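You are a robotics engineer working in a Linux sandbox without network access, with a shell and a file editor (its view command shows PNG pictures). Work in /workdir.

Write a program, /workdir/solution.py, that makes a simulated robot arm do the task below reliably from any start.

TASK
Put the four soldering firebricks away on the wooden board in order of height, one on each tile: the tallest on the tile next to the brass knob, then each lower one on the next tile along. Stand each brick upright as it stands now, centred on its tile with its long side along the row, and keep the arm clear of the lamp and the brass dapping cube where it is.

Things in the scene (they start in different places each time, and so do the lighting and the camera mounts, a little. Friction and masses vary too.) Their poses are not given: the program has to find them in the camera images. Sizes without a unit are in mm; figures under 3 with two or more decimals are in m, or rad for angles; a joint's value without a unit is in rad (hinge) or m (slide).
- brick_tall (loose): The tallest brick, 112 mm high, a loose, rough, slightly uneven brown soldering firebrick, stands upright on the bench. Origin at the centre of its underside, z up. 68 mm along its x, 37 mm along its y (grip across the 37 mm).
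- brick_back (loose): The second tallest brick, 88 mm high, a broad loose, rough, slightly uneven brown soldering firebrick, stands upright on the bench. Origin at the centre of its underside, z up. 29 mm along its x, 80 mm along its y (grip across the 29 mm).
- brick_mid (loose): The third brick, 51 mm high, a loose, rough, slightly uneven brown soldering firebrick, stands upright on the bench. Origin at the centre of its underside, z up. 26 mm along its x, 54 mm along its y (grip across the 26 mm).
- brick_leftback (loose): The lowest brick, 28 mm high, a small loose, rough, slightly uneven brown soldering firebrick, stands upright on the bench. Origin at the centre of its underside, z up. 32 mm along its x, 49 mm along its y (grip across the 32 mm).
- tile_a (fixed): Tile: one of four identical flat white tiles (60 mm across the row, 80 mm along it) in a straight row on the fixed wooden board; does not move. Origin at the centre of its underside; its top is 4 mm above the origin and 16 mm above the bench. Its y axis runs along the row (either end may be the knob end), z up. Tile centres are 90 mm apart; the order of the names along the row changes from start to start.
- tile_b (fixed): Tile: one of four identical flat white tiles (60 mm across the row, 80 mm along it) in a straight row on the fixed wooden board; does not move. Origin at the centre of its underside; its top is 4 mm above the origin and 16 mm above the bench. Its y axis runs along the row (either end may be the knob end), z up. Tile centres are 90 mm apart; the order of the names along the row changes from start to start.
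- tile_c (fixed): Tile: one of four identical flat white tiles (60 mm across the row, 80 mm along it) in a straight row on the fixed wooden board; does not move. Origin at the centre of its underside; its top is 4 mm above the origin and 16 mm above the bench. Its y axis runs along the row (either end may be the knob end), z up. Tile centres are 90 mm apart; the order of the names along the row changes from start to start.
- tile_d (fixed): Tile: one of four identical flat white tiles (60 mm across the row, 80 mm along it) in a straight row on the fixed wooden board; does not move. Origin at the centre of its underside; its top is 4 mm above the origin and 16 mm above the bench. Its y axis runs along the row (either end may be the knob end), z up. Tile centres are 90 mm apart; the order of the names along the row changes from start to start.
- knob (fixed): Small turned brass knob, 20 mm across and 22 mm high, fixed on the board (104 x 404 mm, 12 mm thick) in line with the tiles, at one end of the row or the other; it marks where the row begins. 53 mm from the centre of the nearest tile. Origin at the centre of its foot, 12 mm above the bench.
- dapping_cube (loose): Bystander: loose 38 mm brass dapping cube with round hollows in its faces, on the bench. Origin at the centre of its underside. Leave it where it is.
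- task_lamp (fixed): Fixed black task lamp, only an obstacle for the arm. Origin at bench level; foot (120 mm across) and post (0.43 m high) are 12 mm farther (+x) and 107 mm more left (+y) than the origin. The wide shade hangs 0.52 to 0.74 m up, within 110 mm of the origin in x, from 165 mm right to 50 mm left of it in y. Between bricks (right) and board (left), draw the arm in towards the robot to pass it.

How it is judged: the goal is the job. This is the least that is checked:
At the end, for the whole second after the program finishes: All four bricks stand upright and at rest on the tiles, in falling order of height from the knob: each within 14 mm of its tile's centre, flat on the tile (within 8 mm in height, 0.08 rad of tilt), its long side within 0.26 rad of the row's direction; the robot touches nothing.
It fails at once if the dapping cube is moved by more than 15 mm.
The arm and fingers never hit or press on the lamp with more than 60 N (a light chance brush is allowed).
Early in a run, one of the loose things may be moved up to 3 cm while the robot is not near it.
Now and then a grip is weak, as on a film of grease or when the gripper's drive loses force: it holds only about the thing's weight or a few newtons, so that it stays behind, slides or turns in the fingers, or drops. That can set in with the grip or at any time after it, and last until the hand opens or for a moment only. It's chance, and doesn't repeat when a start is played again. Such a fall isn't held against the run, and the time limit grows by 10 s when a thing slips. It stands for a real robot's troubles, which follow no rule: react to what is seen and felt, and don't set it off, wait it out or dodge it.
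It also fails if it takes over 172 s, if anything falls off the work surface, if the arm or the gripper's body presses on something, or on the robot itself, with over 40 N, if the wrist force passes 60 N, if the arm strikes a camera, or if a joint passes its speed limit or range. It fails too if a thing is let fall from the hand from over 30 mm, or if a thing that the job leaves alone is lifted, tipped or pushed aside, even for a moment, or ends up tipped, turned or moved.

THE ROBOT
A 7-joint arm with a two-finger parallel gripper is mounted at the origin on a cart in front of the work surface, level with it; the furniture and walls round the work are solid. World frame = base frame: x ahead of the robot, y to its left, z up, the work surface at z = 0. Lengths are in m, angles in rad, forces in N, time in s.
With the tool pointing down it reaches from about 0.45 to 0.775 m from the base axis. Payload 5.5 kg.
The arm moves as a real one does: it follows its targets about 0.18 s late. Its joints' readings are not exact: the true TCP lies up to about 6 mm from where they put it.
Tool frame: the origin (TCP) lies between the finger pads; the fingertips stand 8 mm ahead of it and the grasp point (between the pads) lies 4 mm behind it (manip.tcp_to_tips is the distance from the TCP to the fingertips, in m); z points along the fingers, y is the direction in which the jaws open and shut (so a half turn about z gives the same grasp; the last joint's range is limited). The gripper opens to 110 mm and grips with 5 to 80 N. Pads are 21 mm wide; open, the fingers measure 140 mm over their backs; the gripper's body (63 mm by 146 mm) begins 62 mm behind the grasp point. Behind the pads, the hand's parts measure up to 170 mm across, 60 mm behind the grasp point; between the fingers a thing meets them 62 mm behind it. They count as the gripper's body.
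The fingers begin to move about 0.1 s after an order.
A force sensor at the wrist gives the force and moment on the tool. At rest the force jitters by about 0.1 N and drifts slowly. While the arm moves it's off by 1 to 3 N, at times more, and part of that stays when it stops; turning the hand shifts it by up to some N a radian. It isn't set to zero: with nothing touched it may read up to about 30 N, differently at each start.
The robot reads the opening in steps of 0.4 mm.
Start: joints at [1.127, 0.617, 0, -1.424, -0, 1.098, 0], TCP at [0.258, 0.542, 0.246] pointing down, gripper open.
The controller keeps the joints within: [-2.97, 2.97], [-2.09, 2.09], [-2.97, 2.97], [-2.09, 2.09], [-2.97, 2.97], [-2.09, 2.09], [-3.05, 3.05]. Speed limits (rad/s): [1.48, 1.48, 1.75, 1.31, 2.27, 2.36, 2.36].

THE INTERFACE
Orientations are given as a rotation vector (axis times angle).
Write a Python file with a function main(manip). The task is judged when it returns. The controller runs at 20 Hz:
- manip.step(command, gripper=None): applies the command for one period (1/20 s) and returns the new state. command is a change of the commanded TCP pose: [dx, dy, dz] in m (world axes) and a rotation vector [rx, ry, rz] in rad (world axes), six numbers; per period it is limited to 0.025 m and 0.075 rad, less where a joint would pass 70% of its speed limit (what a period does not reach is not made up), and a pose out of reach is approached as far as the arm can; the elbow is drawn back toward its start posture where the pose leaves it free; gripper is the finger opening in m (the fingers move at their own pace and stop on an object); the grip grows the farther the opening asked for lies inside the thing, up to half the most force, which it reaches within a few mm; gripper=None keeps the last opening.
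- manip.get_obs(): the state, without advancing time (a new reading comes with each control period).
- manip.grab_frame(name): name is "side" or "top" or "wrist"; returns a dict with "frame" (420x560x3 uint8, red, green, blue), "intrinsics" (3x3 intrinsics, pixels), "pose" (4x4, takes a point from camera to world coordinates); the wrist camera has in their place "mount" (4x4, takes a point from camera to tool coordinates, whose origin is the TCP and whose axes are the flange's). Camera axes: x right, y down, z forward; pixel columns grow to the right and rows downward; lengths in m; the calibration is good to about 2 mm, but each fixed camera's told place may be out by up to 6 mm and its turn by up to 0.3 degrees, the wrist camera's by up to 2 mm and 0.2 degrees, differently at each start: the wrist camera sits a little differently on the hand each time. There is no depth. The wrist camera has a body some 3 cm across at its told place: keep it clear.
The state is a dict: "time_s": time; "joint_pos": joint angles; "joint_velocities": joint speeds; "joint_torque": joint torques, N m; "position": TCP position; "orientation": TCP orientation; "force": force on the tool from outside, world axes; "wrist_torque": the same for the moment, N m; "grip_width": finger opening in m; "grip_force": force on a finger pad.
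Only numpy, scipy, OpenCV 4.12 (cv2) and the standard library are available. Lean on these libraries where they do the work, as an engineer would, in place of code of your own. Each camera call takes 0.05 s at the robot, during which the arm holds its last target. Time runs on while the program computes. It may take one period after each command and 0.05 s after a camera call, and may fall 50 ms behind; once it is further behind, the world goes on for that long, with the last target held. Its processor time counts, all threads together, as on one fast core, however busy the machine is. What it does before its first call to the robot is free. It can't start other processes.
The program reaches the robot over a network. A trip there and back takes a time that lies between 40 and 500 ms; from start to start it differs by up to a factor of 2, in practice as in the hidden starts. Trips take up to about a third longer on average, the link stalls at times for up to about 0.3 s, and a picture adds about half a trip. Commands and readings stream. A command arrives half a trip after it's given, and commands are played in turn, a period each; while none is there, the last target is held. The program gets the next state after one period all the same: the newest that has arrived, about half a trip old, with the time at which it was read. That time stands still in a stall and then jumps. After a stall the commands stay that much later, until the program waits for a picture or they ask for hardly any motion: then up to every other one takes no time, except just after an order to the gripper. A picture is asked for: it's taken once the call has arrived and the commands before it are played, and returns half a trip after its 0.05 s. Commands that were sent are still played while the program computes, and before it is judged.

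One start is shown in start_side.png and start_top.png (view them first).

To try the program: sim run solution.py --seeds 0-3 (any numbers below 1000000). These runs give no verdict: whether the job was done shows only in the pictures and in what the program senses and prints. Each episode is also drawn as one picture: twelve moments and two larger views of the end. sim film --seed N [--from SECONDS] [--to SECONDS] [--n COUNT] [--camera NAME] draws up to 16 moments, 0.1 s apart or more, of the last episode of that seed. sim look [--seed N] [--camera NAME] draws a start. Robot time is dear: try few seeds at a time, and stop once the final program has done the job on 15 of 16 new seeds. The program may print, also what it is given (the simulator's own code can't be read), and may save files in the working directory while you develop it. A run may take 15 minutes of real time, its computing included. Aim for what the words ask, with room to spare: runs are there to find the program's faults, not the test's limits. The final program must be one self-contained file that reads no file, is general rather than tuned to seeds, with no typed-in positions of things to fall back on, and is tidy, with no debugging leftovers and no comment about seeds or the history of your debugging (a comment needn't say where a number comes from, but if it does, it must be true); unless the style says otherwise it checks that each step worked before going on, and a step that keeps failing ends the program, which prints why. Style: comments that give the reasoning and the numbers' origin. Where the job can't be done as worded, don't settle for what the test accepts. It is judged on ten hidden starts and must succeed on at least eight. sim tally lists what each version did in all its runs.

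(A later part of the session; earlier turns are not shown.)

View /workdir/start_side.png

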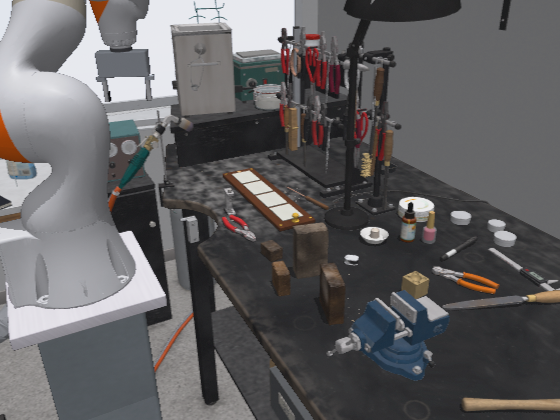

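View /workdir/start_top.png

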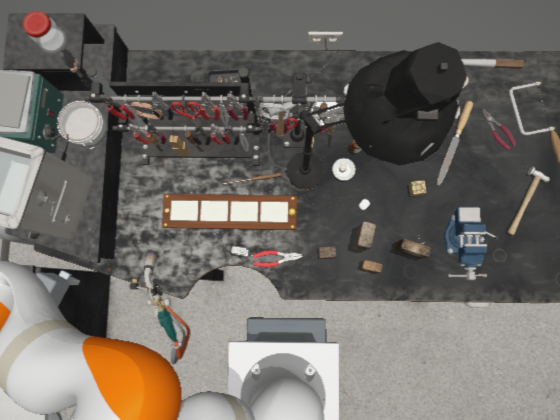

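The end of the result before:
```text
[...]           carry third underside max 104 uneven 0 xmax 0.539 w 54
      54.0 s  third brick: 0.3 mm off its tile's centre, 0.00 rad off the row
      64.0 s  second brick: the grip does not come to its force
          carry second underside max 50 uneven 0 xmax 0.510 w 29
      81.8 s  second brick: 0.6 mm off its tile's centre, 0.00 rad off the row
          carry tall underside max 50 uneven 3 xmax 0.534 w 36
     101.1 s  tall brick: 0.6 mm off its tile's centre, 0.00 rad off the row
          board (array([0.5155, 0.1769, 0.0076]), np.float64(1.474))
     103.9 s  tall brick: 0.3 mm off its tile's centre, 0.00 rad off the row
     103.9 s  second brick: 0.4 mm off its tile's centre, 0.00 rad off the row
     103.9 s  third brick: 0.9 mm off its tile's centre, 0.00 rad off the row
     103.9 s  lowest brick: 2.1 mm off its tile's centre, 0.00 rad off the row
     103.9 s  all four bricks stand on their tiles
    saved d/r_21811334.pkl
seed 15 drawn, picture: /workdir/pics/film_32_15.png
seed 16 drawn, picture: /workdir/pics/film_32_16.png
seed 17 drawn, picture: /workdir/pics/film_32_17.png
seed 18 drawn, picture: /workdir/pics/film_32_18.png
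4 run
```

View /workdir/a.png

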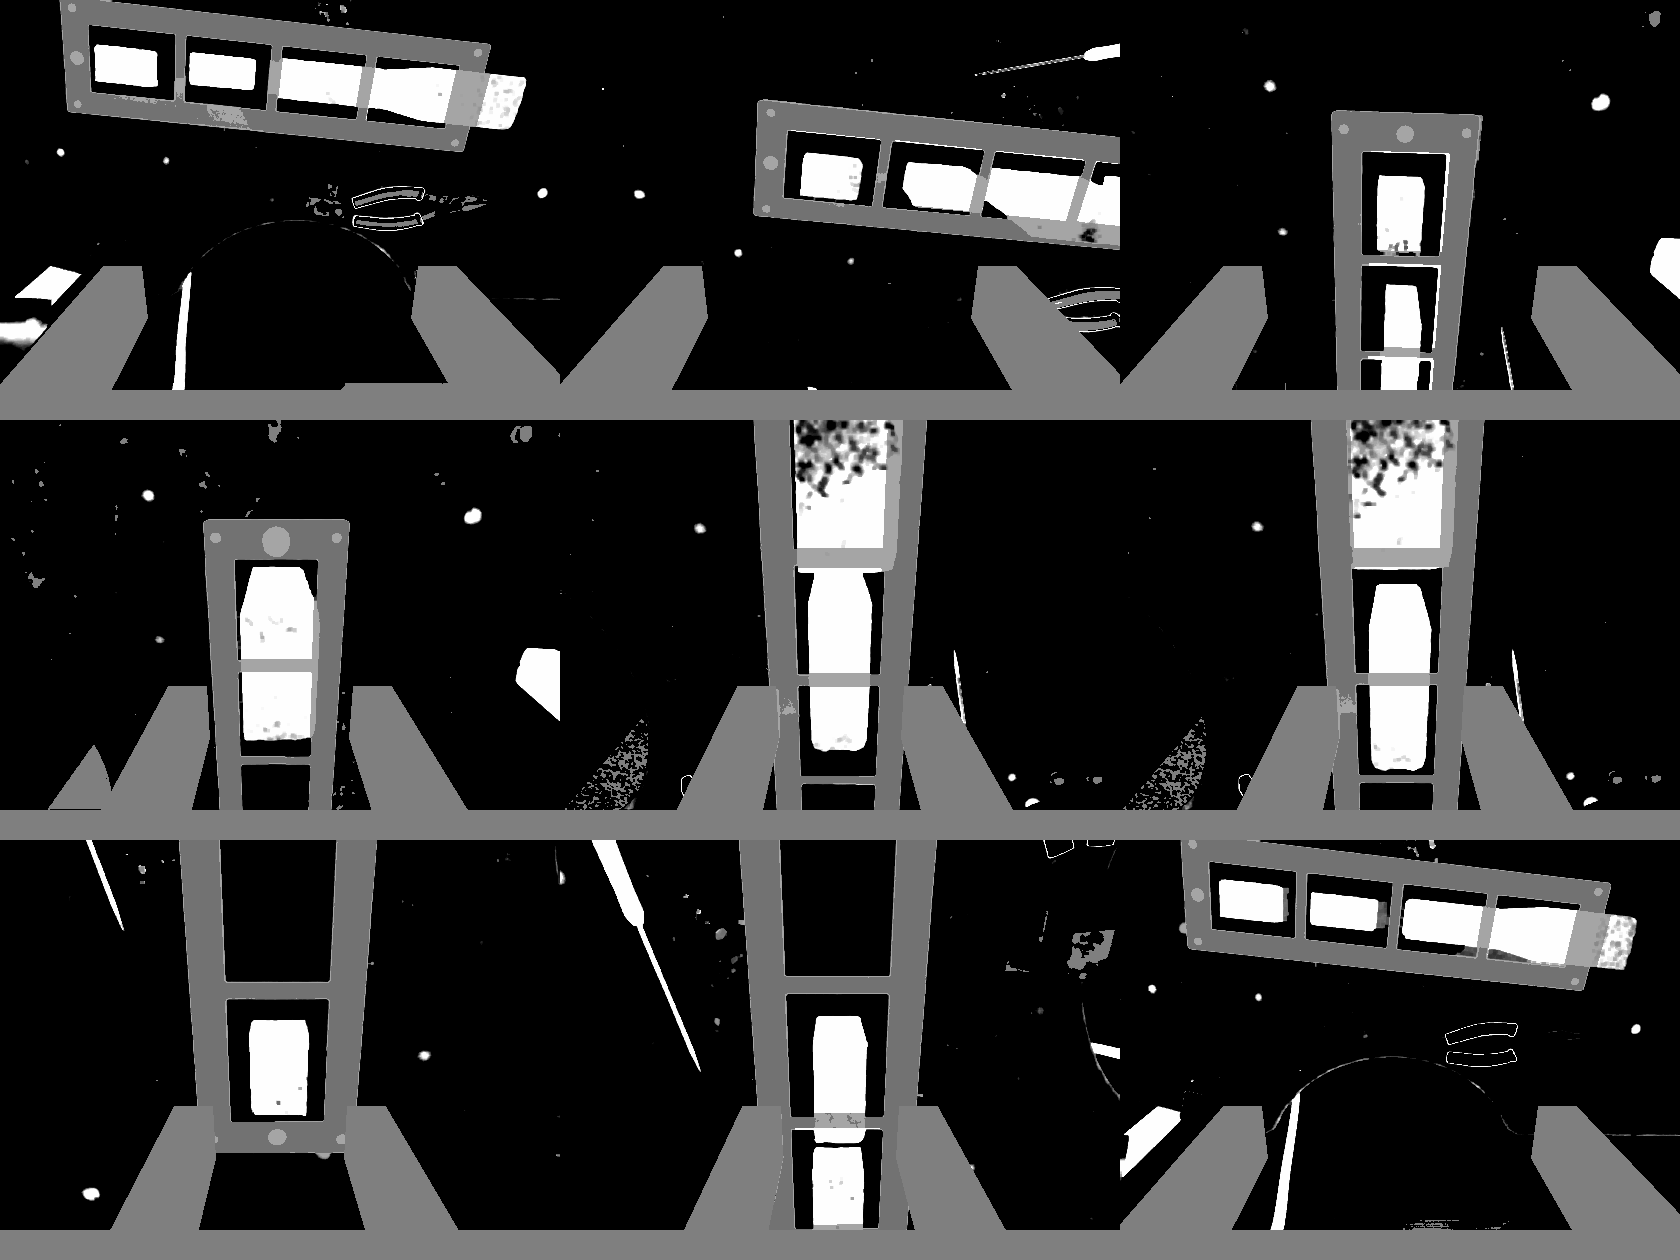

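```bash
cd /workdir; cat > t7.py <<'E'
exec(open('solution.py').read())
import pickle,glob
np.set_printoptions(precision=3,suppress=True)
seen=set()
for f in sorted(glob.glob('d/r_*.pkl'))[::-1]:
    L,P=pickle.load(open(f,'rb'));key=tuple(P[0]['shot']['pose'][:3,3].round(4))
    if key in seen:continue
    seen.add(key);s=Scene(View(P[0]['shot']))
    bs=[Box(a,T) for a,T,r in P[2]['boxes'] if r is not None][:4]
    v=View(P[1]['shot'],P[1]['tool'],.11);b=refine_board(v,s.board,[],[.025,.025,.01,0,0,.04])
    brass = (v.warm > 0.3) & (v.ruddy < 0.36 * v.warm) | v.glare & ~v.mask(b.tiles, 0.002)
    print(f[4:12],len(s.patches),s.shade,s.cube.centre[:2],[int(1e3*min(np.linalg.norm(p-x.centre[:2]) for p in s.patches)) for x in bs],(b.slab.centre-s.board.slab.centre)[:2],[int((brass&v.mask([e.knob],.004)).sum()) for e in (b,b.reversed())],min(r for a,T,r in P[2]['boxes']).round(2))
L,P=pickle.load(open('d/r_21812653.pkl','rb'))
for o in L[::4]:
  if 23.5<o['time_s']<29.5: print('%.2f'%o['time_s'],o['position'],o['force'].round(1),round(o['grip_force'],1))
E
python3 t7.py; awk 'length>120' solution.py; python3 -m pyflakes solution.py; wc -l solution.py
```

```bash
cd /workdir; cat src/4_job.py
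```

```text
21812653 4 [ 0.657 -0.225] [ 0.584 -0.363] [8, 22, 4, 3] [0.001 0.002] [487, 110] 0.91
21811334 4 [ 0.657 -0.225] [ 0.565 -0.396] [4, 0, 4, 21] [-0.002 -0.002] [500, 118] 0.9
21809779 5 [ 0.651 -0.234] [ 0.613 -0.381] [41, 11, 5, 9] [0.003 0.009] [494, 122] 0.91
21808830 4 [ 0.648 -0.228] [ 0.588 -0.38 ] [8, 6, 32, 13] [0.007 0.001] [110, 536] 0.91
21797838 4 [ 0.654 -0.231] [ 0.596 -0.367] [3, 3, 4, 27] [-0.004 -0.   ] [105, 522] 0.9
21762147 4 [ 0.657 -0.222] [ 0.615 -0.365] [2, 0, 6, 12] [ 0.002 -0.003] [102, 500] 0.9
21753424 4 [ 0.654 -0.231] [ 0.595 -0.396] [4, 3, 2, 13] [-0.001  0.003] [109, 537] 0.9
21752257 5 [ 0.651 -0.231] [ 0.562 -0.366] [17, 7, 11, 9] [0.007 0.004] [500, 118] 0.91
21750508 5 [ 0.651 -0.228] [ 0.59  -0.379] [4, 23, 2, 5] [-0.  0.] [497, 5] 0.9
21728314 5 [ 0.648 -0.225] [ 0.566 -0.364] [19, 2, 6, 8] [ 0.004 -0.003] [121, 481] 0.9
21710365 4 [ 0.654 -0.234] [ 0.609 -0.396] [27, 10, 7, 5] [0.    0.008] [86, 513] 0.91
21621344 4 [ 0.657 -0.231] [ 0.573 -0.403] [6, 6, 28, 6] [-0.006  0.001] [494, 116] 0.89
21599530 4 [ 0.657 -0.231] [ 0.569 -0.373] [8, 18, 3, 4] [-0.005  0.003] [491, 0] 0.9
24.07 [0.541 0.306 0.049] [-1.3 -1.1  1.9] 13.7
24.27 [0.54  0.312 0.049] [-1.4 -1.2  1.6] 13.7
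24.47 [0.539 0.318 0.048] [-1.5 -1.   2. ] 13.7
24.82 [0.539 0.319 0.048] [-1.3 -1.3  1.9] 13.7
25.02 [0.539 0.319 0.048] [-0.8 -1.2  2.2] 13.7
25.22 [0.538 0.319 0.044] [-0.6 -0.7  2.2] 13.7
25.42 [0.536 0.319 0.04 ] [-1.5 -0.9  2.5] 13.7
25.62 [0.535 0.319 0.038] [-1.2 -1.3  2.3] 13.7
25.82 [0.535 0.319 0.038] [-1.2 -1.1  2.4] 13.7
25.96 [0.535 0.319 0.038] [-1.3 -1.   2.3] 13.7
26.23 [0.535 0.319 0.037] [-1.5 -0.9  2.1] 13.7
26.42 [0.535 0.319 0.036] [-1.3 -1.   2.2] 13.7
26.62 [0.535 0.319 0.035] [-1.5 -1.1  2.5] 13.7
26.81 [0.535 0.319 0.035] [-1.4 -1.2  4.1] 13.7
27.02 [0.535 0.319 0.034] [-1.5 -1.   4. ] 13.8
27.23 [0.535 0.319 0.033] [-1.6 -1.   4.4] 13.8
27.43 [0.535 0.319 0.033] [-1.6 -0.9  4.2] 13.8
27.62 [0.535 0.319 0.032] [-1.9 -0.8  4. ] 13.9
27.82 [0.535 0.319 0.031] [-1.8 -0.8  4.2] 13.9
28.01 [0.535 0.319 0.031] [-1.8 -0.8  4.3] 13.9
28.22 [0.535 0.319 0.03 ] [-1.7 -0.8  4. ] 14.0
28.42 [0.535 0.319 0.03 ] [-1.5 -1.1  4.2] 14.0
28.62 [0.535 0.319 0.029] [-1.7 -1.   4.1] 14.0
28.82 [0.535 0.319 0.029] [-1.5 -1.1  2.9] 0.0
29.01 [0.535 0.319 0.029] [-1.5 -1.2  2.8] 0.0
29.22 [0.535 0.319 0.031] [-2.  -1.9  2.2] 0.0
29.42 [0.535 0.319 0.044] [-1.9 -0.9  0.9] 0.0
1396 solution.py
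```

```text
# ---------------------------------------------------------------- the job

class Mishap(Exception):
    """A step that failed in a way that may be put right."""


@dataclass
class Grasp:
    tool: np.ndarray
    width: float        # of the brick between the pads
    opening: float      # of the fingers on the way down
    cost: float = 0.0


def resting(size, up, xy, floor):
    """A box of `size` lying with its axis number `up` vertical."""
    return Box(np.array(size), pose([*xy, floor + size[up] / 2], np.roll(np.eye(3), up - 2, axis=1)))


def turned(box, rotvec):
    """The box turned about its own centre; `rotvec` is in world axes."""
    return box.at(pose(box.centre, turn(rotvec) @ box.axes))


def backed_off(tool, distance):
    return tool @ pose([0, 0, -distance])


def plumb(tool):
    return pose(tool[:3, 3], pointing_down(tool_yaw(tool[:3, :3])))


def upright(brick):
    return brick.axes[2, 2] > 0.75


def seated(brick, tool):
    """The brick in the tool frame once the pads have centred it and squared it up."""
    local = np.linalg.inv(tool) @ brick.pose
    normal = local[:3, np.argmax(np.abs(local[1, :3]))]
    square = Rotation.align_vectors([0, np.sign(normal[1]), 0], normal)[0].as_matrix()
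    return brick.at(pose(local[:3, 3] * [1, 0, 1], square @ local[:3, :3]))


def rising_axis(brick):
    """The level axis that a quarter turn should bring up: the top's, or any if that faces down."""
    return 0 if brick.axes[2, 2] < -0.75 else 2


def quarter_turn(brick):
    """A grasp and a path that tip a brick on the bench by 90 degrees about the jaw axis.

    The hand leans 45 degrees one way at the start and as much the other way at the end.
    """
    rising, up = rising_axis(brick), np.argmax(np.abs(brick.axes[2]))
    ahead = brick.axes[:, rising]
    hinge = np.cross(UP, ahead)
    half = brick.size / 2
    # Keep the gripper's body 16 mm off the brick's corner, and the TCP 20 mm above the
    # bench at both ends, since a corner of the leaning fingertips is 14 mm below it.
    back = max(0.003, (half[rising] + half[up]) / 2 - (PALM - 0.016) / np.sqrt(2))
    position = brick.centre + max(back, 0.02 - half[rising]) * ahead + max(back, 0.02 - half[up]) * UP
    tool = pose(position, turn(hinge * np.pi / 4) @ pointing_down(heading(-ahead)))
    held = brick.at(np.linalg.inv(tool) @ brick.pose)
    path = [pose(position, turn(-hinge * angle) @ tool[:3, :3]) for angle in np.linspace(0, np.pi / 2, 10)]
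    path = [raised(step, Scene.CLEARANCE - held.at(step @ held.pose).bottom()) for step in path]
    width = brick.size[3 - rising - up]
    return Grasp(tool, width, min(width + 0.026, MAX_OPENING)), path


class Job:
    # The heaviest brick weighed 2.7 N. A light grip holds that well, yet lets the brick
    # slide in the pads before a knock can load the wrist to its 60 N.
    GRIP = 12.0
    RELEASE = 0.022     # by which the fingers open to let go
    HOVER = 0.134       # TCP height with the tips over any brick on the bench, the wrist under the shade
    SAME_FACE = 0.48    # speckle correlation between that of right and of wrong faces
    TRIES = 6       # picks per brick

    def __init__(self, manip):
        self.scene = Scene(View(manip.grab_frame("top")))
        self.arm = Arm(manip)
        self.held = None        # the brick in the hand, in the tool frame
        self.watch = None       # how it looked when it was gripped
        self.speckles = {}      # each brick's top face as it first stood

    def say(self, text):
        print(f"{self.arm.state['time_s']:6.1f} s  {text}")

    def tile(self, name):
        return self.scene.board.tiles[list(BRICKS).index(name)]

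    # ---- looking

    def go(self, goal, opening):
        """Take the empty hand to `goal`."""
        widest = max(opening, self.arm.state["grip_width"])
        path, _ = self.scene.plan(self.arm.target, goal, self.arm.parts(widest))
        self.arm.opening = opening
        if not self.arm.move(path, limit=20.0):
            raise Failure("the hand met something on its way")

    def look_from(self, xy, yaw, height):
        height = min(height, self.scene.ceiling(np.asarray(xy)))
        self.go(pose([*xy, height], pointing_down(yaw)), MAX_OPENING)
        return self.arm.look()

    def view_board(self):
        """From 0.28 m up, with the camera over its middle, the whole board is in the picture."""
        return self.look_from(self.scene.board.slab.centre[:2] + [self.arm.camera.centre[0], 0], 0.0, 0.28)

    def view_bricks(self):
        """Two pictures of where the bricks began, 0.1 m apart so that heights show."""
        middle = np.mean(self.scene.patches, axis=0)
        return [self.look_from(middle + [-0.04, side], 0.0, 0.27) for side in (0.05, -0.05)]

    def update_board(self, view, whole=False):
        """A close picture may shift the board only across the row: bricks hide the tiles' ends."""
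        ranges = [0.025, 0.025, 0.01, 0, 0, 0.04] if whole else [0, 0.008, 0, 0, 0, 0]
        board = refine_board(view, self.scene.board, self.scene.bricks.values(), ranges)
        if board is not None:
            self.scene.board = board
        elif whole:
            raise Failure("the wrist camera does not show the board")

    def survey(self):
        scene = self.scene
        view = self.view_board()
        self.update_board(view, whole=True)
        scene.board = orient_board(view, scene.board)
        for _ in range(2):
            views = self.view_bricks()
            scene.bricks = dict(zip(BRICKS, identify(views, scene.board, scene.patches)))
            # The later picture alone must do if a brick was moved between the two.
            if all([self.update_brick(name, views) or self.update_brick(name, views[1:]) for name in BRICKS]):
                break
        else:
            raise Failure("the wrist camera does not show four upright bricks")
        for name, brick in scene.bricks.items():
            nearest = min(views, key=lambda view: np.linalg.norm(view.pose[:3, 3] - brick.centre))
            self.speckles[name] = top_face(nearest, brick)

    def update_shown(self, view, but=None):
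        for name, brick in self.scene.bricks.items():
            if name != but and view.shows(brick):
                self.update_brick(name, [view])

    def review(self, yaw):
        """Look over the bricks still on the bench, in case one was moved while the arm was away."""
        ahead = np.array([np.cos(yaw), np.sin(yaw)])
        self.update_shown(self.look_from(np.mean(self.scene.patches, axis=0) + 0.02 * ahead, yaw, 0.25))

    def evidence(self, name, views, held=False):
        return [view.brick_cue(self.scene.board, self.scene.others(name), held) for view in views]

    def update_brick(self, name, views):
        """Refit a resting brick near where it was; 40 mm covers its being moved by 30 mm."""
        brick = self.scene.bricks[name]
        if brick.axes[2, 2] > 0.99 and self.scene.floor(brick.centre) > 0 and name in self.speckles:
            # On the board its outline is lost against wood and neighbours, but its top is clear.
            score, match = match_speckle(views[-1], brick, self.speckles[name], 0.025, np.linspace(-0.2, 0.2, 9))
            if score > self.SAME_FACE:
                self.scene.bricks[name] = match
                return True
        evidence = self.evidence(name, views)
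        brick, _ = fit_box(evidence, brick, [0.04, 0.04, 0, 0, 0, 0.6], np.full(6, 100))
        found = agreement(evidence, brick) > 0.8
        if found:
            self.scene.bricks[name] = brick
        return found

    def likeness(self, name, brick, views):
        """How well the face taken for the brick's top shows the speckle remembered of it."""
        return max(match_speckle(view, brick, self.speckles[name], 0.006, (-0.06, 0, 0.06))[0] for view in views)

    def recognised(self, name, brick, views):
        return self.likeness(name, brick, views) > self.SAME_FACE

    def search(self, name):
        """Find a brick that is not where, or not as, it was thought to be."""
        scene = self.scene
        last = scene.bricks[name]

        def views():
            yield self.look_from(last.centre[:2], unwound_yaw(self.arm.target), 0.22)
            yield from self.view_bricks()
            yield self.view_board()

        # Until it is found, keep the hand as high as if it stood anywhere near.
        scene.bricks[name] = Box.standing((0.1, 0.1, BRICKS[name][2]), last.centre, floor=TILE_TOP)
        for view in views():
            cue = np.nan_to_num(view.sample(self.evidence(name, [view])[0].cue, Grid.points(0.03)))
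            cue[scene.clutter > 0.05] = 0
            _, best, _, cell = cv2.minMaxLoc(cv2.blur(cue, (11, 11)))
            if best > 0.2 and self.examine(name, Grid.place(cell), view):
                return
        raise Failure(f"the {name} brick is nowhere to be seen")

    def examine(self, name, spot, first_view):
        """Work out how the brick near `spot` lies. False if there is none."""
        scene = self.scene
        # A second picture, from a right angle away, shows its height.
        twist = wrap(unwound_yaw(self.arm.target) - heading(spot))
        views = [first_view, self.look_from(spot, heading(spot) + twist - np.copysign(1.5, twist), 0.16)]
        evidence = self.evidence(name, views)
        trials = []
        for up in (2, 1, 0):
            brick, score = fit_box(evidence, resting(BRICKS[name], up, spot, scene.floor(spot)),
                                   [0.06, 0.06, 0.016, 0, 0, 1.7], [0, 0, 300, 0, 0, 0])
            # It may lean on the edge of the board or of a tile, or on another brick.
            leaning, better = fit_box(evidence, brick, [0.012, 0.012, 0.016, 0.6, 0.6, 0.2], rounds=45)
            crooked = better > 1.02 * score and scene.support(name, leaning) > 0
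            trials.append((better, leaning) if crooked else (score, brick))
        best, likeliest = max(trials, key=lambda trial: trial[0])
        if agreement(evidence, likeliest) < 0.7:
            return False
        scene.bricks[name] = likeliest
        # The outline cannot tell top from bottom, nor sides within 4 mm of each other.
        close = [brick for score, brick in trials if score > 0.93 * best]
        if upright(close[0]) and self.recognised(name, close[0], views):
            scene.bricks[name] = close[0]
            return True
        ends = [turned(brick, flip * UP) for brick in close if not upright(brick) for flip in (0, np.pi)]
        scores = []
        for brick in sorted(ends, key=lambda end: -end.axes[:2, 2] @ spot):
            view = self.view_top_of(brick)
            # An end that cannot be seen is likelier than one that is seen not to match.
            scores.append((self.SAME_FACE if view is None else self.likeness(name, brick, [view]), brick))
            if scores[-1][0] > self.SAME_FACE:
                scene.bricks[name] = brick
                return True
        if upright(likeliest):
            scene.bricks[name] = turned(likeliest, np.pi * likeliest.axes[:, 0])
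        else:
            scene.bricks[name] = max(scores, key=lambda score: score[0])[1]
        return True

    def view_top_of(self, brick):
        """A slanting picture of the top face of a brick that lies on its side, if within reach."""
        ahead = brick.axes[:, 2]
        face = brick.centre + ahead * brick.size[2] / 2
        for distance, aside in itertools.product((0.16, 0.12, 0.09), (0.0, 0.6, -0.6)):
            yaw = heading(ahead) + aside
            tool = pose([0, 0, self.HOVER], pointing_down(yaw))
            tool[:2, 3] = (face + distance * ahead - tool[:3, :3] @ self.arm.camera.centre)[:2]
            if wrist_twist(tool) < 2.6 and np.linalg.norm(tool[:2, 3]) > 0.37 and self.room(None, [tool], MAX_OPENING):
                return self.look_from(tool[:2, 3], yaw, tool[2, 3])
        return None

    # ---- choosing

    def room(self, name, tools, opening, heights=None):
        """Whether the hand is clear of everything but the brick `name` in all these poses."""
        heights = self.scene.heights(name, 0.006) if heights is None else heights
        points = np.vstack([apply(reachable(tool), self.arm.surface(opening)) for tool in tools])
        return (points[:, 2] - Grid.read(heights, points)).min() > 0.003

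    def grasps(self, name, goals):
        """Grasps from above that leave the hand room, here and at one of the `goals`; best first."""
        brick = self.scene.bricks[name]
        heights = self.scene.heights(name, 0.006)
        up = np.argmax(np.abs(brick.axes[2]))
        normal = brick.axes[:, up] * np.sign(brick.axes[2, up])
        # Just above the centre of mass, but with the gripper's body 16 mm over the brick.
        deep = max(0.004, brick.size[up] / 2 - PALM + 0.016)
        shallow = max(deep, brick.size[up] / 2 - 0.012)
        found = []
        for across, side, rise, gap in itertools.product(range(3), (-1, 1), (deep, shallow), (0.030, 0.016)):
            # The hand leans as the brick does.
            jaws, width = side * brick.axes[:, across], brick.size[across]
            tool = pose(brick.centre + rise * normal, np.column_stack([np.cross(normal, jaws), jaws, -normal]))
            arrivals = [goal.pose @ np.linalg.inv(brick.pose) @ tool for goal in goals]
            if (across != up and width + gap < MAX_OPENING + 0.001 and wrist_twist(tool) < 2.7
                    and self.room(name, [tool, backed_off(tool, 0.04)], width + gap, heights)
                    and self.room(name, [min(arrivals, key=wrist_twist)], width + self.RELEASE, heights)):
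                cost = (40 * width + 30 * (rise - deep) - 40 * gap + 0.04 * wrist_twist(tool) ** 3
                        + 0.2 * abs(unwound_yaw(tool) - unwound_yaw(self.arm.target)))
                found.append(Grasp(tool, width, min(width + gap, MAX_OPENING), cost))
        return sorted(found, key=lambda grasp: grasp.cost)

    def on_tile(self, name):
        """The two poses, half a turn apart, in which the brick stands on its tile."""
        return [Box.standing(BRICKS[name], self.tile(name).centre, self.scene.board.yaw + flip, TILE_TOP)
                for flip in (0, np.pi)]

    def turning_places(self, name):
        """Poses on the bare bench, near where the bricks began, with room to tip this one up.

        The hand must lean sideways as seen from the base: inwards the elbow cannot fold
        enough, and outwards the lamp is in the way.
        """
        scene, brick = self.scene, self.scene.bricks[name]
        heights, ground = scene.heights(name, 0.012), scene.heights(name, 0.025, True)
        up = np.argmax(np.abs(brick.axes[2]))
        flat = Rotation.align_vectors(UP, brick.axes[:, up] * np.sign(brick.axes[2, up]))[0].as_matrix() @ brick.axes
        offsets = itertools.product(np.arange(0.0, 0.11, 0.025), np.arange(-0.075, 0.13, 0.025))
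        spots = np.mean(scene.patches, axis=0) + list(offsets)
        spots = spots[(np.linalg.norm(spots, axis=1) > 0.47) & (scene.ceiling(spots) > self.HOVER - 0.001)]
        spots = sorted(spots, key=lambda xy: np.linalg.norm(xy - brick.centre[:2]))

        def places(side):
            for xy, skew in itertools.product(spots, (0.0, 0.3)):
                yaw = heading(xy) + side * np.pi / 2 + skew - heading(flat[:, rising_axis(brick)])
                place = brick.at(pose([*xy, brick.size[up] / 2], turn(yaw * UP) @ flat))
                if Grid.read(ground, surface_points(place, 0.03)).max() == 0:
                    grasp, path = quarter_turn(place)
                    if self.room(name, [grasp.tool, raised(path[-1], -scene.CLEARANCE)] + path[::3],
                                 grasp.opening, heights):
                        yield place

        return [place for side in (-1, 1) for place in itertools.islice(places(side), 1)]

    def next_step(self, waiting):
        """A brick and the poses it may go to. The farthest free tile comes first, if there is room."""
        middle = np.mean(self.scene.patches, axis=0)
        for name in sorted(waiting, key=lambda n: -np.linalg.norm(self.tile(n).centre[:2] - middle)):
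            if not upright(self.scene.bricks[name]):
                goals = self.turning_places(name)
            else:
                goals = self.on_tile(name)
                goals = goals if self.scene.support(name, goals[0]) < TILE_TOP + 0.01 else []
            if goals and self.grasps(name, goals):
                return name, goals
        raise Failure("the hand has no room to move any of the bricks")

    def tool_for(self, goals):
        """The hand's pose that puts the held brick in one of the `goals`, with the least turning."""
        return min((goal.pose @ np.linalg.inv(self.held.pose) for goal in goals),
                   key=lambda tool: abs(unwound_yaw(tool) - unwound_yaw(self.arm.target))
                   + 10 * max(wrist_twist(tool) - 2.3, 0))

    # ---- handling

    def hover(self, name, tool):
        """The pose above `tool` from which the wrist camera has the whole brick in sight."""
        height = max(self.scene.bricks[name].top() + 0.04, self.HOVER)
        return raised(tool, min(height, self.scene.ceiling(tool[:2, 3])) - tool[2, 3])

    def pick(self, name, goals):
        arm, scene = self.arm, self.scene
        # Look from just above the grasp, and again if that changes it much.
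        for looks in range(4):
            grasp = next(iter(self.grasps(name, goals)), None)
            if grasp is None:
                raise Mishap("the hand has no room at it")
            if (looks and np.linalg.norm(grasp.tool[:2, 3] - arm.target[:2, 3]) < 0.015
                    and abs(unwound_yaw(grasp.tool) - unwound_yaw(arm.target)) < 0.3):
                break
            self.go(plumb(self.hover(name, grasp.tool)), max(grasp.opening, 0.075))
            view = arm.look()
            if not self.update_brick(name, [view]):
                raise Mishap("it is not where it was")
            self.update_shown(view, but=name)
        else:
            raise Mishap("its place keeps changing")
        brick = scene.bricks[name]
        if brick.axes[2, 2] > 0.99 and scene.floor(brick.centre) == 0 and self.recognised(name, brick, [view]):
            self.speckles[name] = top_face(view, brick)    # sharper than the survey's
        arm.grip(grasp.opening)
        # Come in along the fingers, from where their tips are still clear of the brick.
        outside = backed_off(grasp.tool, brick.top() - grasp.tool[2, 3] + TIPS + 0.01)
        if not arm.move([self.hover(name, outside), outside, grasp.tool], 0.08, limit=7.0):
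            raise Mishap("the fingers met something on the way down")
        self.close_on(name, grasp.width)

    def close_on(self, name, width):
        """Close firmly, to seat the brick, then ease the grip and note how the brick looks."""
        arm = self.arm
        found = arm.grip(width - 0.008)
        if abs(found - width) > 0.005:
            raise Mishap(f"the fingers closed to {1000 * found:.0f} mm instead of {1000 * width:.0f} mm")
        if not arm.ease_grip(self.GRIP):
            raise Mishap("the grip does not come to its force")
        view = arm.look()
        self.held = seated(self.scene.bricks[name], view.tool)
        taller = [box for box in self.scene.others(name) if box.top() > self.scene.bricks[name].top()]
        self.watch = SlipWatch(view, self.held.at(view.tool @ self.held.pose), taller)

    def slipped(self, view):
        """In trials nearly all patches stood still under a firm grip, and none after a slip."""
        return self.watch.unmoved(view) < 0.3

    def carry(self, name, path, even=None, spin=0.8, limit=7.0):
        """Follow `path`, watching the grip force and wrist force, and the brick every 0.6 s."""
        arm = self.arm
        force, due = arm.state["force"].copy(), arm.state["time_s"] + 0.6

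        def slipping(state):
            nonlocal due
            if state["grip_force"] < 0.4 * self.GRIP or np.linalg.norm(state["force"] - force) > limit:
                return True
            if state["time_s"] < due:
                return False
            slipped = self.slipped(arm.look())
            due = arm.state["time_s"] + 0.6
            return slipped

        if not arm.follow(path, 0.15, spin, slipping):
            self.rescue(name, path, even)
            raise Mishap("it slipped or met something")

    def find_in_hand(self, name):
        """Where the brick is between the fingers, to about 5 mm, or None if it has left them."""
        view = self.arm.look()
        expected = self.held.at(view.tool @ self.held.pose)
        self.scene.bricks[name] = expected
        if self.arm.state["grip_force"] < 0.3:      # feel for it by closing a little
            opening = self.arm.opening
            if self.arm.grip(opening - 0.004) < opening - 0.003:
                return None
            self.arm.opening = opening
        # Between flat pads it can only slide along them and swing about the jaw axis.
        brick, _ = fit_box(self.evidence(name, [view], held=True), expected, [0.04, 0.003, 0.05, 0, 0.7, 0],
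                           [1000, 20, 1000, 0, 1000, 0], axes=view.tool[:3, :3])
        self.scene.bricks[name] = brick
        return brick

    def rescue(self, name, path=(), even=None):
        """Stop, and lower a slipping brick on to even ground if it still hangs in the fingers."""
        arm, scene = self.arm, self.scene
        arm.follow([arm.tool()], 0.3)
        brick = self.find_in_hand(name)
        if brick is None or brick.bottom() < scene.support(name, brick) + 0.004:
            return
        if even is not None:
            points = np.array(path)[:, :3, 3]
            distances = np.linalg.norm(points - arm.target[:3, 3], axis=1)
            here, there = np.argmin(distances), np.argmin(distances + ~even)
            if there != here:
                sag = max(self.held.at(arm.target @ self.held.pose).bottom() - brick.bottom(), 0)
                arm.move([raised(path[i], sag) for i in np.linspace(here, there, 12).round().astype(int)], 0.12)
                brick = self.find_in_hand(name)
                if brick is None:
                    return
        # The fingers go no lower than they would have with the brick as it was gripped.
        support = scene.support(name, brick)
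        gap = min(brick.bottom(), self.held.at(arm.target @ self.held.pose).bottom()) - support
        if gap < 0.005 or arm.move([raised(arm.target, 0.005 - gap)], 0.04, limit=4.0):
            arm.touch_down(min(gap, 0.005) + 0.002)

    def set_down(self, name, goals):
        """Lower the held brick from just above one of the `goals`, let go, and draw the hand up."""
        arm = self.arm
        if arm.state["grip_force"] > 1.5 * self.GRIP:
            arm.ease_grip(self.GRIP)
        # A weakly held brick slides up the pads unfelt; the picture afterwards is the real check.
        if arm.move([raised(self.tool_for(goals), 0.004)], 0.05, limit=5.0):
            arm.touch_down(0.009)
        self.scene.bricks[name] = min(goals, key=lambda goal: np.abs(goal.pose - arm.target @ self.held.pose).sum())
        self.let_go(name)

    def let_go(self, name):
        arm = self.arm
        self.held = None
        arm.grip(arm.state["grip_width"] + self.RELEASE)
        if not arm.move([self.hover(name, arm.target)], 0.12):
            raise Failure("the hand caught on something as it rose")

    def transfer(self, name, goals):
        """Pick the brick up, carry it over one of the `goals` and set it down there."""
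        arm, scene = self.arm, self.scene
        self.pick(name, goals)
        lifted = raised(arm.target, scene.CLEARANCE)
        path, even = scene.plan(lifted, self.tool_for(goals), arm.parts(arm.opening), name, self.held)
        self.carry(name, [lifted], limit=30.0)      # closing may have pressed it on to the bench
        self.check_hold(name)
        self.carry(name, path, even)
        view = self.check_hold(name)
        if upright(scene.bricks[name]):
            # Brick and board are now in one close picture, so the camera's errors cancel.
            self.update_board(view)
            goals = self.on_tile(name)
        self.set_down(name, goals)
        view = arm.look()
        self.update_board(view)
        if not self.update_brick(name, [view]):
            raise Mishap("it is not as it was set down")

    def check_hold(self, name):
        view = self.arm.look()
        if self.slipped(view):
            self.rescue(name)
            raise Mishap("it slid in the fingers")
        self.scene.bricks[name] = self.held.at(view.tool @ self.held.pose)
        return view

    def tip_up(self, name):
        """Give a fallen brick, lying at one of its turning places, a quarter turn."""
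        arm, scene = self.arm, self.scene
        grasp, path = quarter_turn(scene.bricks[name])
        above = raised(grasp.tool, self.HOVER - grasp.tool[2, 3])
        self.go(plumb(above), grasp.opening)
        arm.follow([above], spin=0.6)
        if not arm.move([raised(grasp.tool, 0.003)], 0.08, limit=7.0) or arm.touch_down(0.003):
            raise Mishap("the fingers met something on the way down")
        self.close_on(name, grasp.width)
        self.carry(name, path, spin=0.6, limit=30.0)
        self.check_hold(name)
        landing = self.held.at(path[-1] @ self.held.pose)
        self.set_down(name, [landing.at(raised(landing.pose, -landing.bottom()))])
        self.straighten()
        views = [arm.look()]
        if not self.update_brick(name, views):
            raise Mishap("it is not as it was set down")
        if upright(scene.bricks[name]) and not self.recognised(name, scene.bricks[name], views):
            raise Mishap("the wrong face has come up")

    def straighten(self):
        """Bring a leaning hand back to the vertical, above the bricks."""
        arm = self.arm
        if arm.target[2, 2] > -0.98:
            above = raised(arm.target, max(self.HOVER - arm.target[2, 3], 0))
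            arm.follow([above, plumb(above)], spin=0.6)

    def recover(self, name):
        """Let go, and find the brick again; most often it stands where it left the hand."""
        scene = self.scene
        self.let_go(name)
        self.straighten()
        brick = scene.bricks[name]
        if upright(brick):
            floor = scene.floor(brick.centre)
            scene.bricks[name] = Box.standing(brick.size, brick.centre, heading(brick.axes[:, 0]), floor)
            views = [self.arm.look()]
            if (self.update_brick(name, views) and self.recognised(name, scene.bricks[name], views)
                    and scene.support(name, scene.bricks[name]) < floor + 0.006):
                return
        self.search(name)

    # ---- checking

    def in_place(self, name, offset_limit, angle_limit):
        brick = self.scene.bricks[name]
        offset = np.linalg.norm(brick.centre[:2] - self.tile(name).centre[:2])
        angle = abs(wrap(heading(brick.axes[:, 0]) - self.scene.board.yaw, np.pi))
        self.say(f"{name} brick: {1000 * offset:.1f} mm off its tile's centre, {angle:.2f} rad off the row")
        return offset < offset_limit and angle < angle_limit and brick.axes[2, 2] > 0.99

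    def inspect(self):
        """Look at the finished row as a whole, and return the bricks that are out of place."""
        view = self.view_board()
        self.update_board(view, whole=True)
        for name in [name for name in BRICKS if not self.update_brick(name, [view])]:
            self.search(name)
        # This picture is from farther away than those taken at each set-down, so less exact.
        return [name for name in BRICKS if not self.in_place(name, 0.010, 0.18)]

    def run(self):
        self.survey()
        waiting, tries = list(BRICKS), dict.fromkeys(BRICKS, 0)
        while waiting:
            name, goals = self.next_step(waiting)
            tries[name] += 1
            if tries[name] > self.TRIES:
                raise Failure(f"the {name} brick is not on its tile after {self.TRIES} tries")
            try:
                self.transfer(name, goals)
                if not upright(self.scene.bricks[name]):
                    self.say(f"{name} brick: fallen over, tipping it up")
                    self.tip_up(name)
                elif self.in_place(name, 0.007, 0.12):      # about half of what is allowed
                    waiting.remove(name)
                    if len(waiting) > 1:
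                        self.review(unwound_yaw(self.arm.target))
            except Mishap as mishap:
                self.say(f"{name} brick: {mishap}")
                self.recover(name)
            waiting = waiting or self.inspect()
        self.say("all four bricks stand on their tiles")


def main(manip):
    try:
        Job(manip).run()
    except Failure as reason:
        print(f"Stopped: {reason}.")
```

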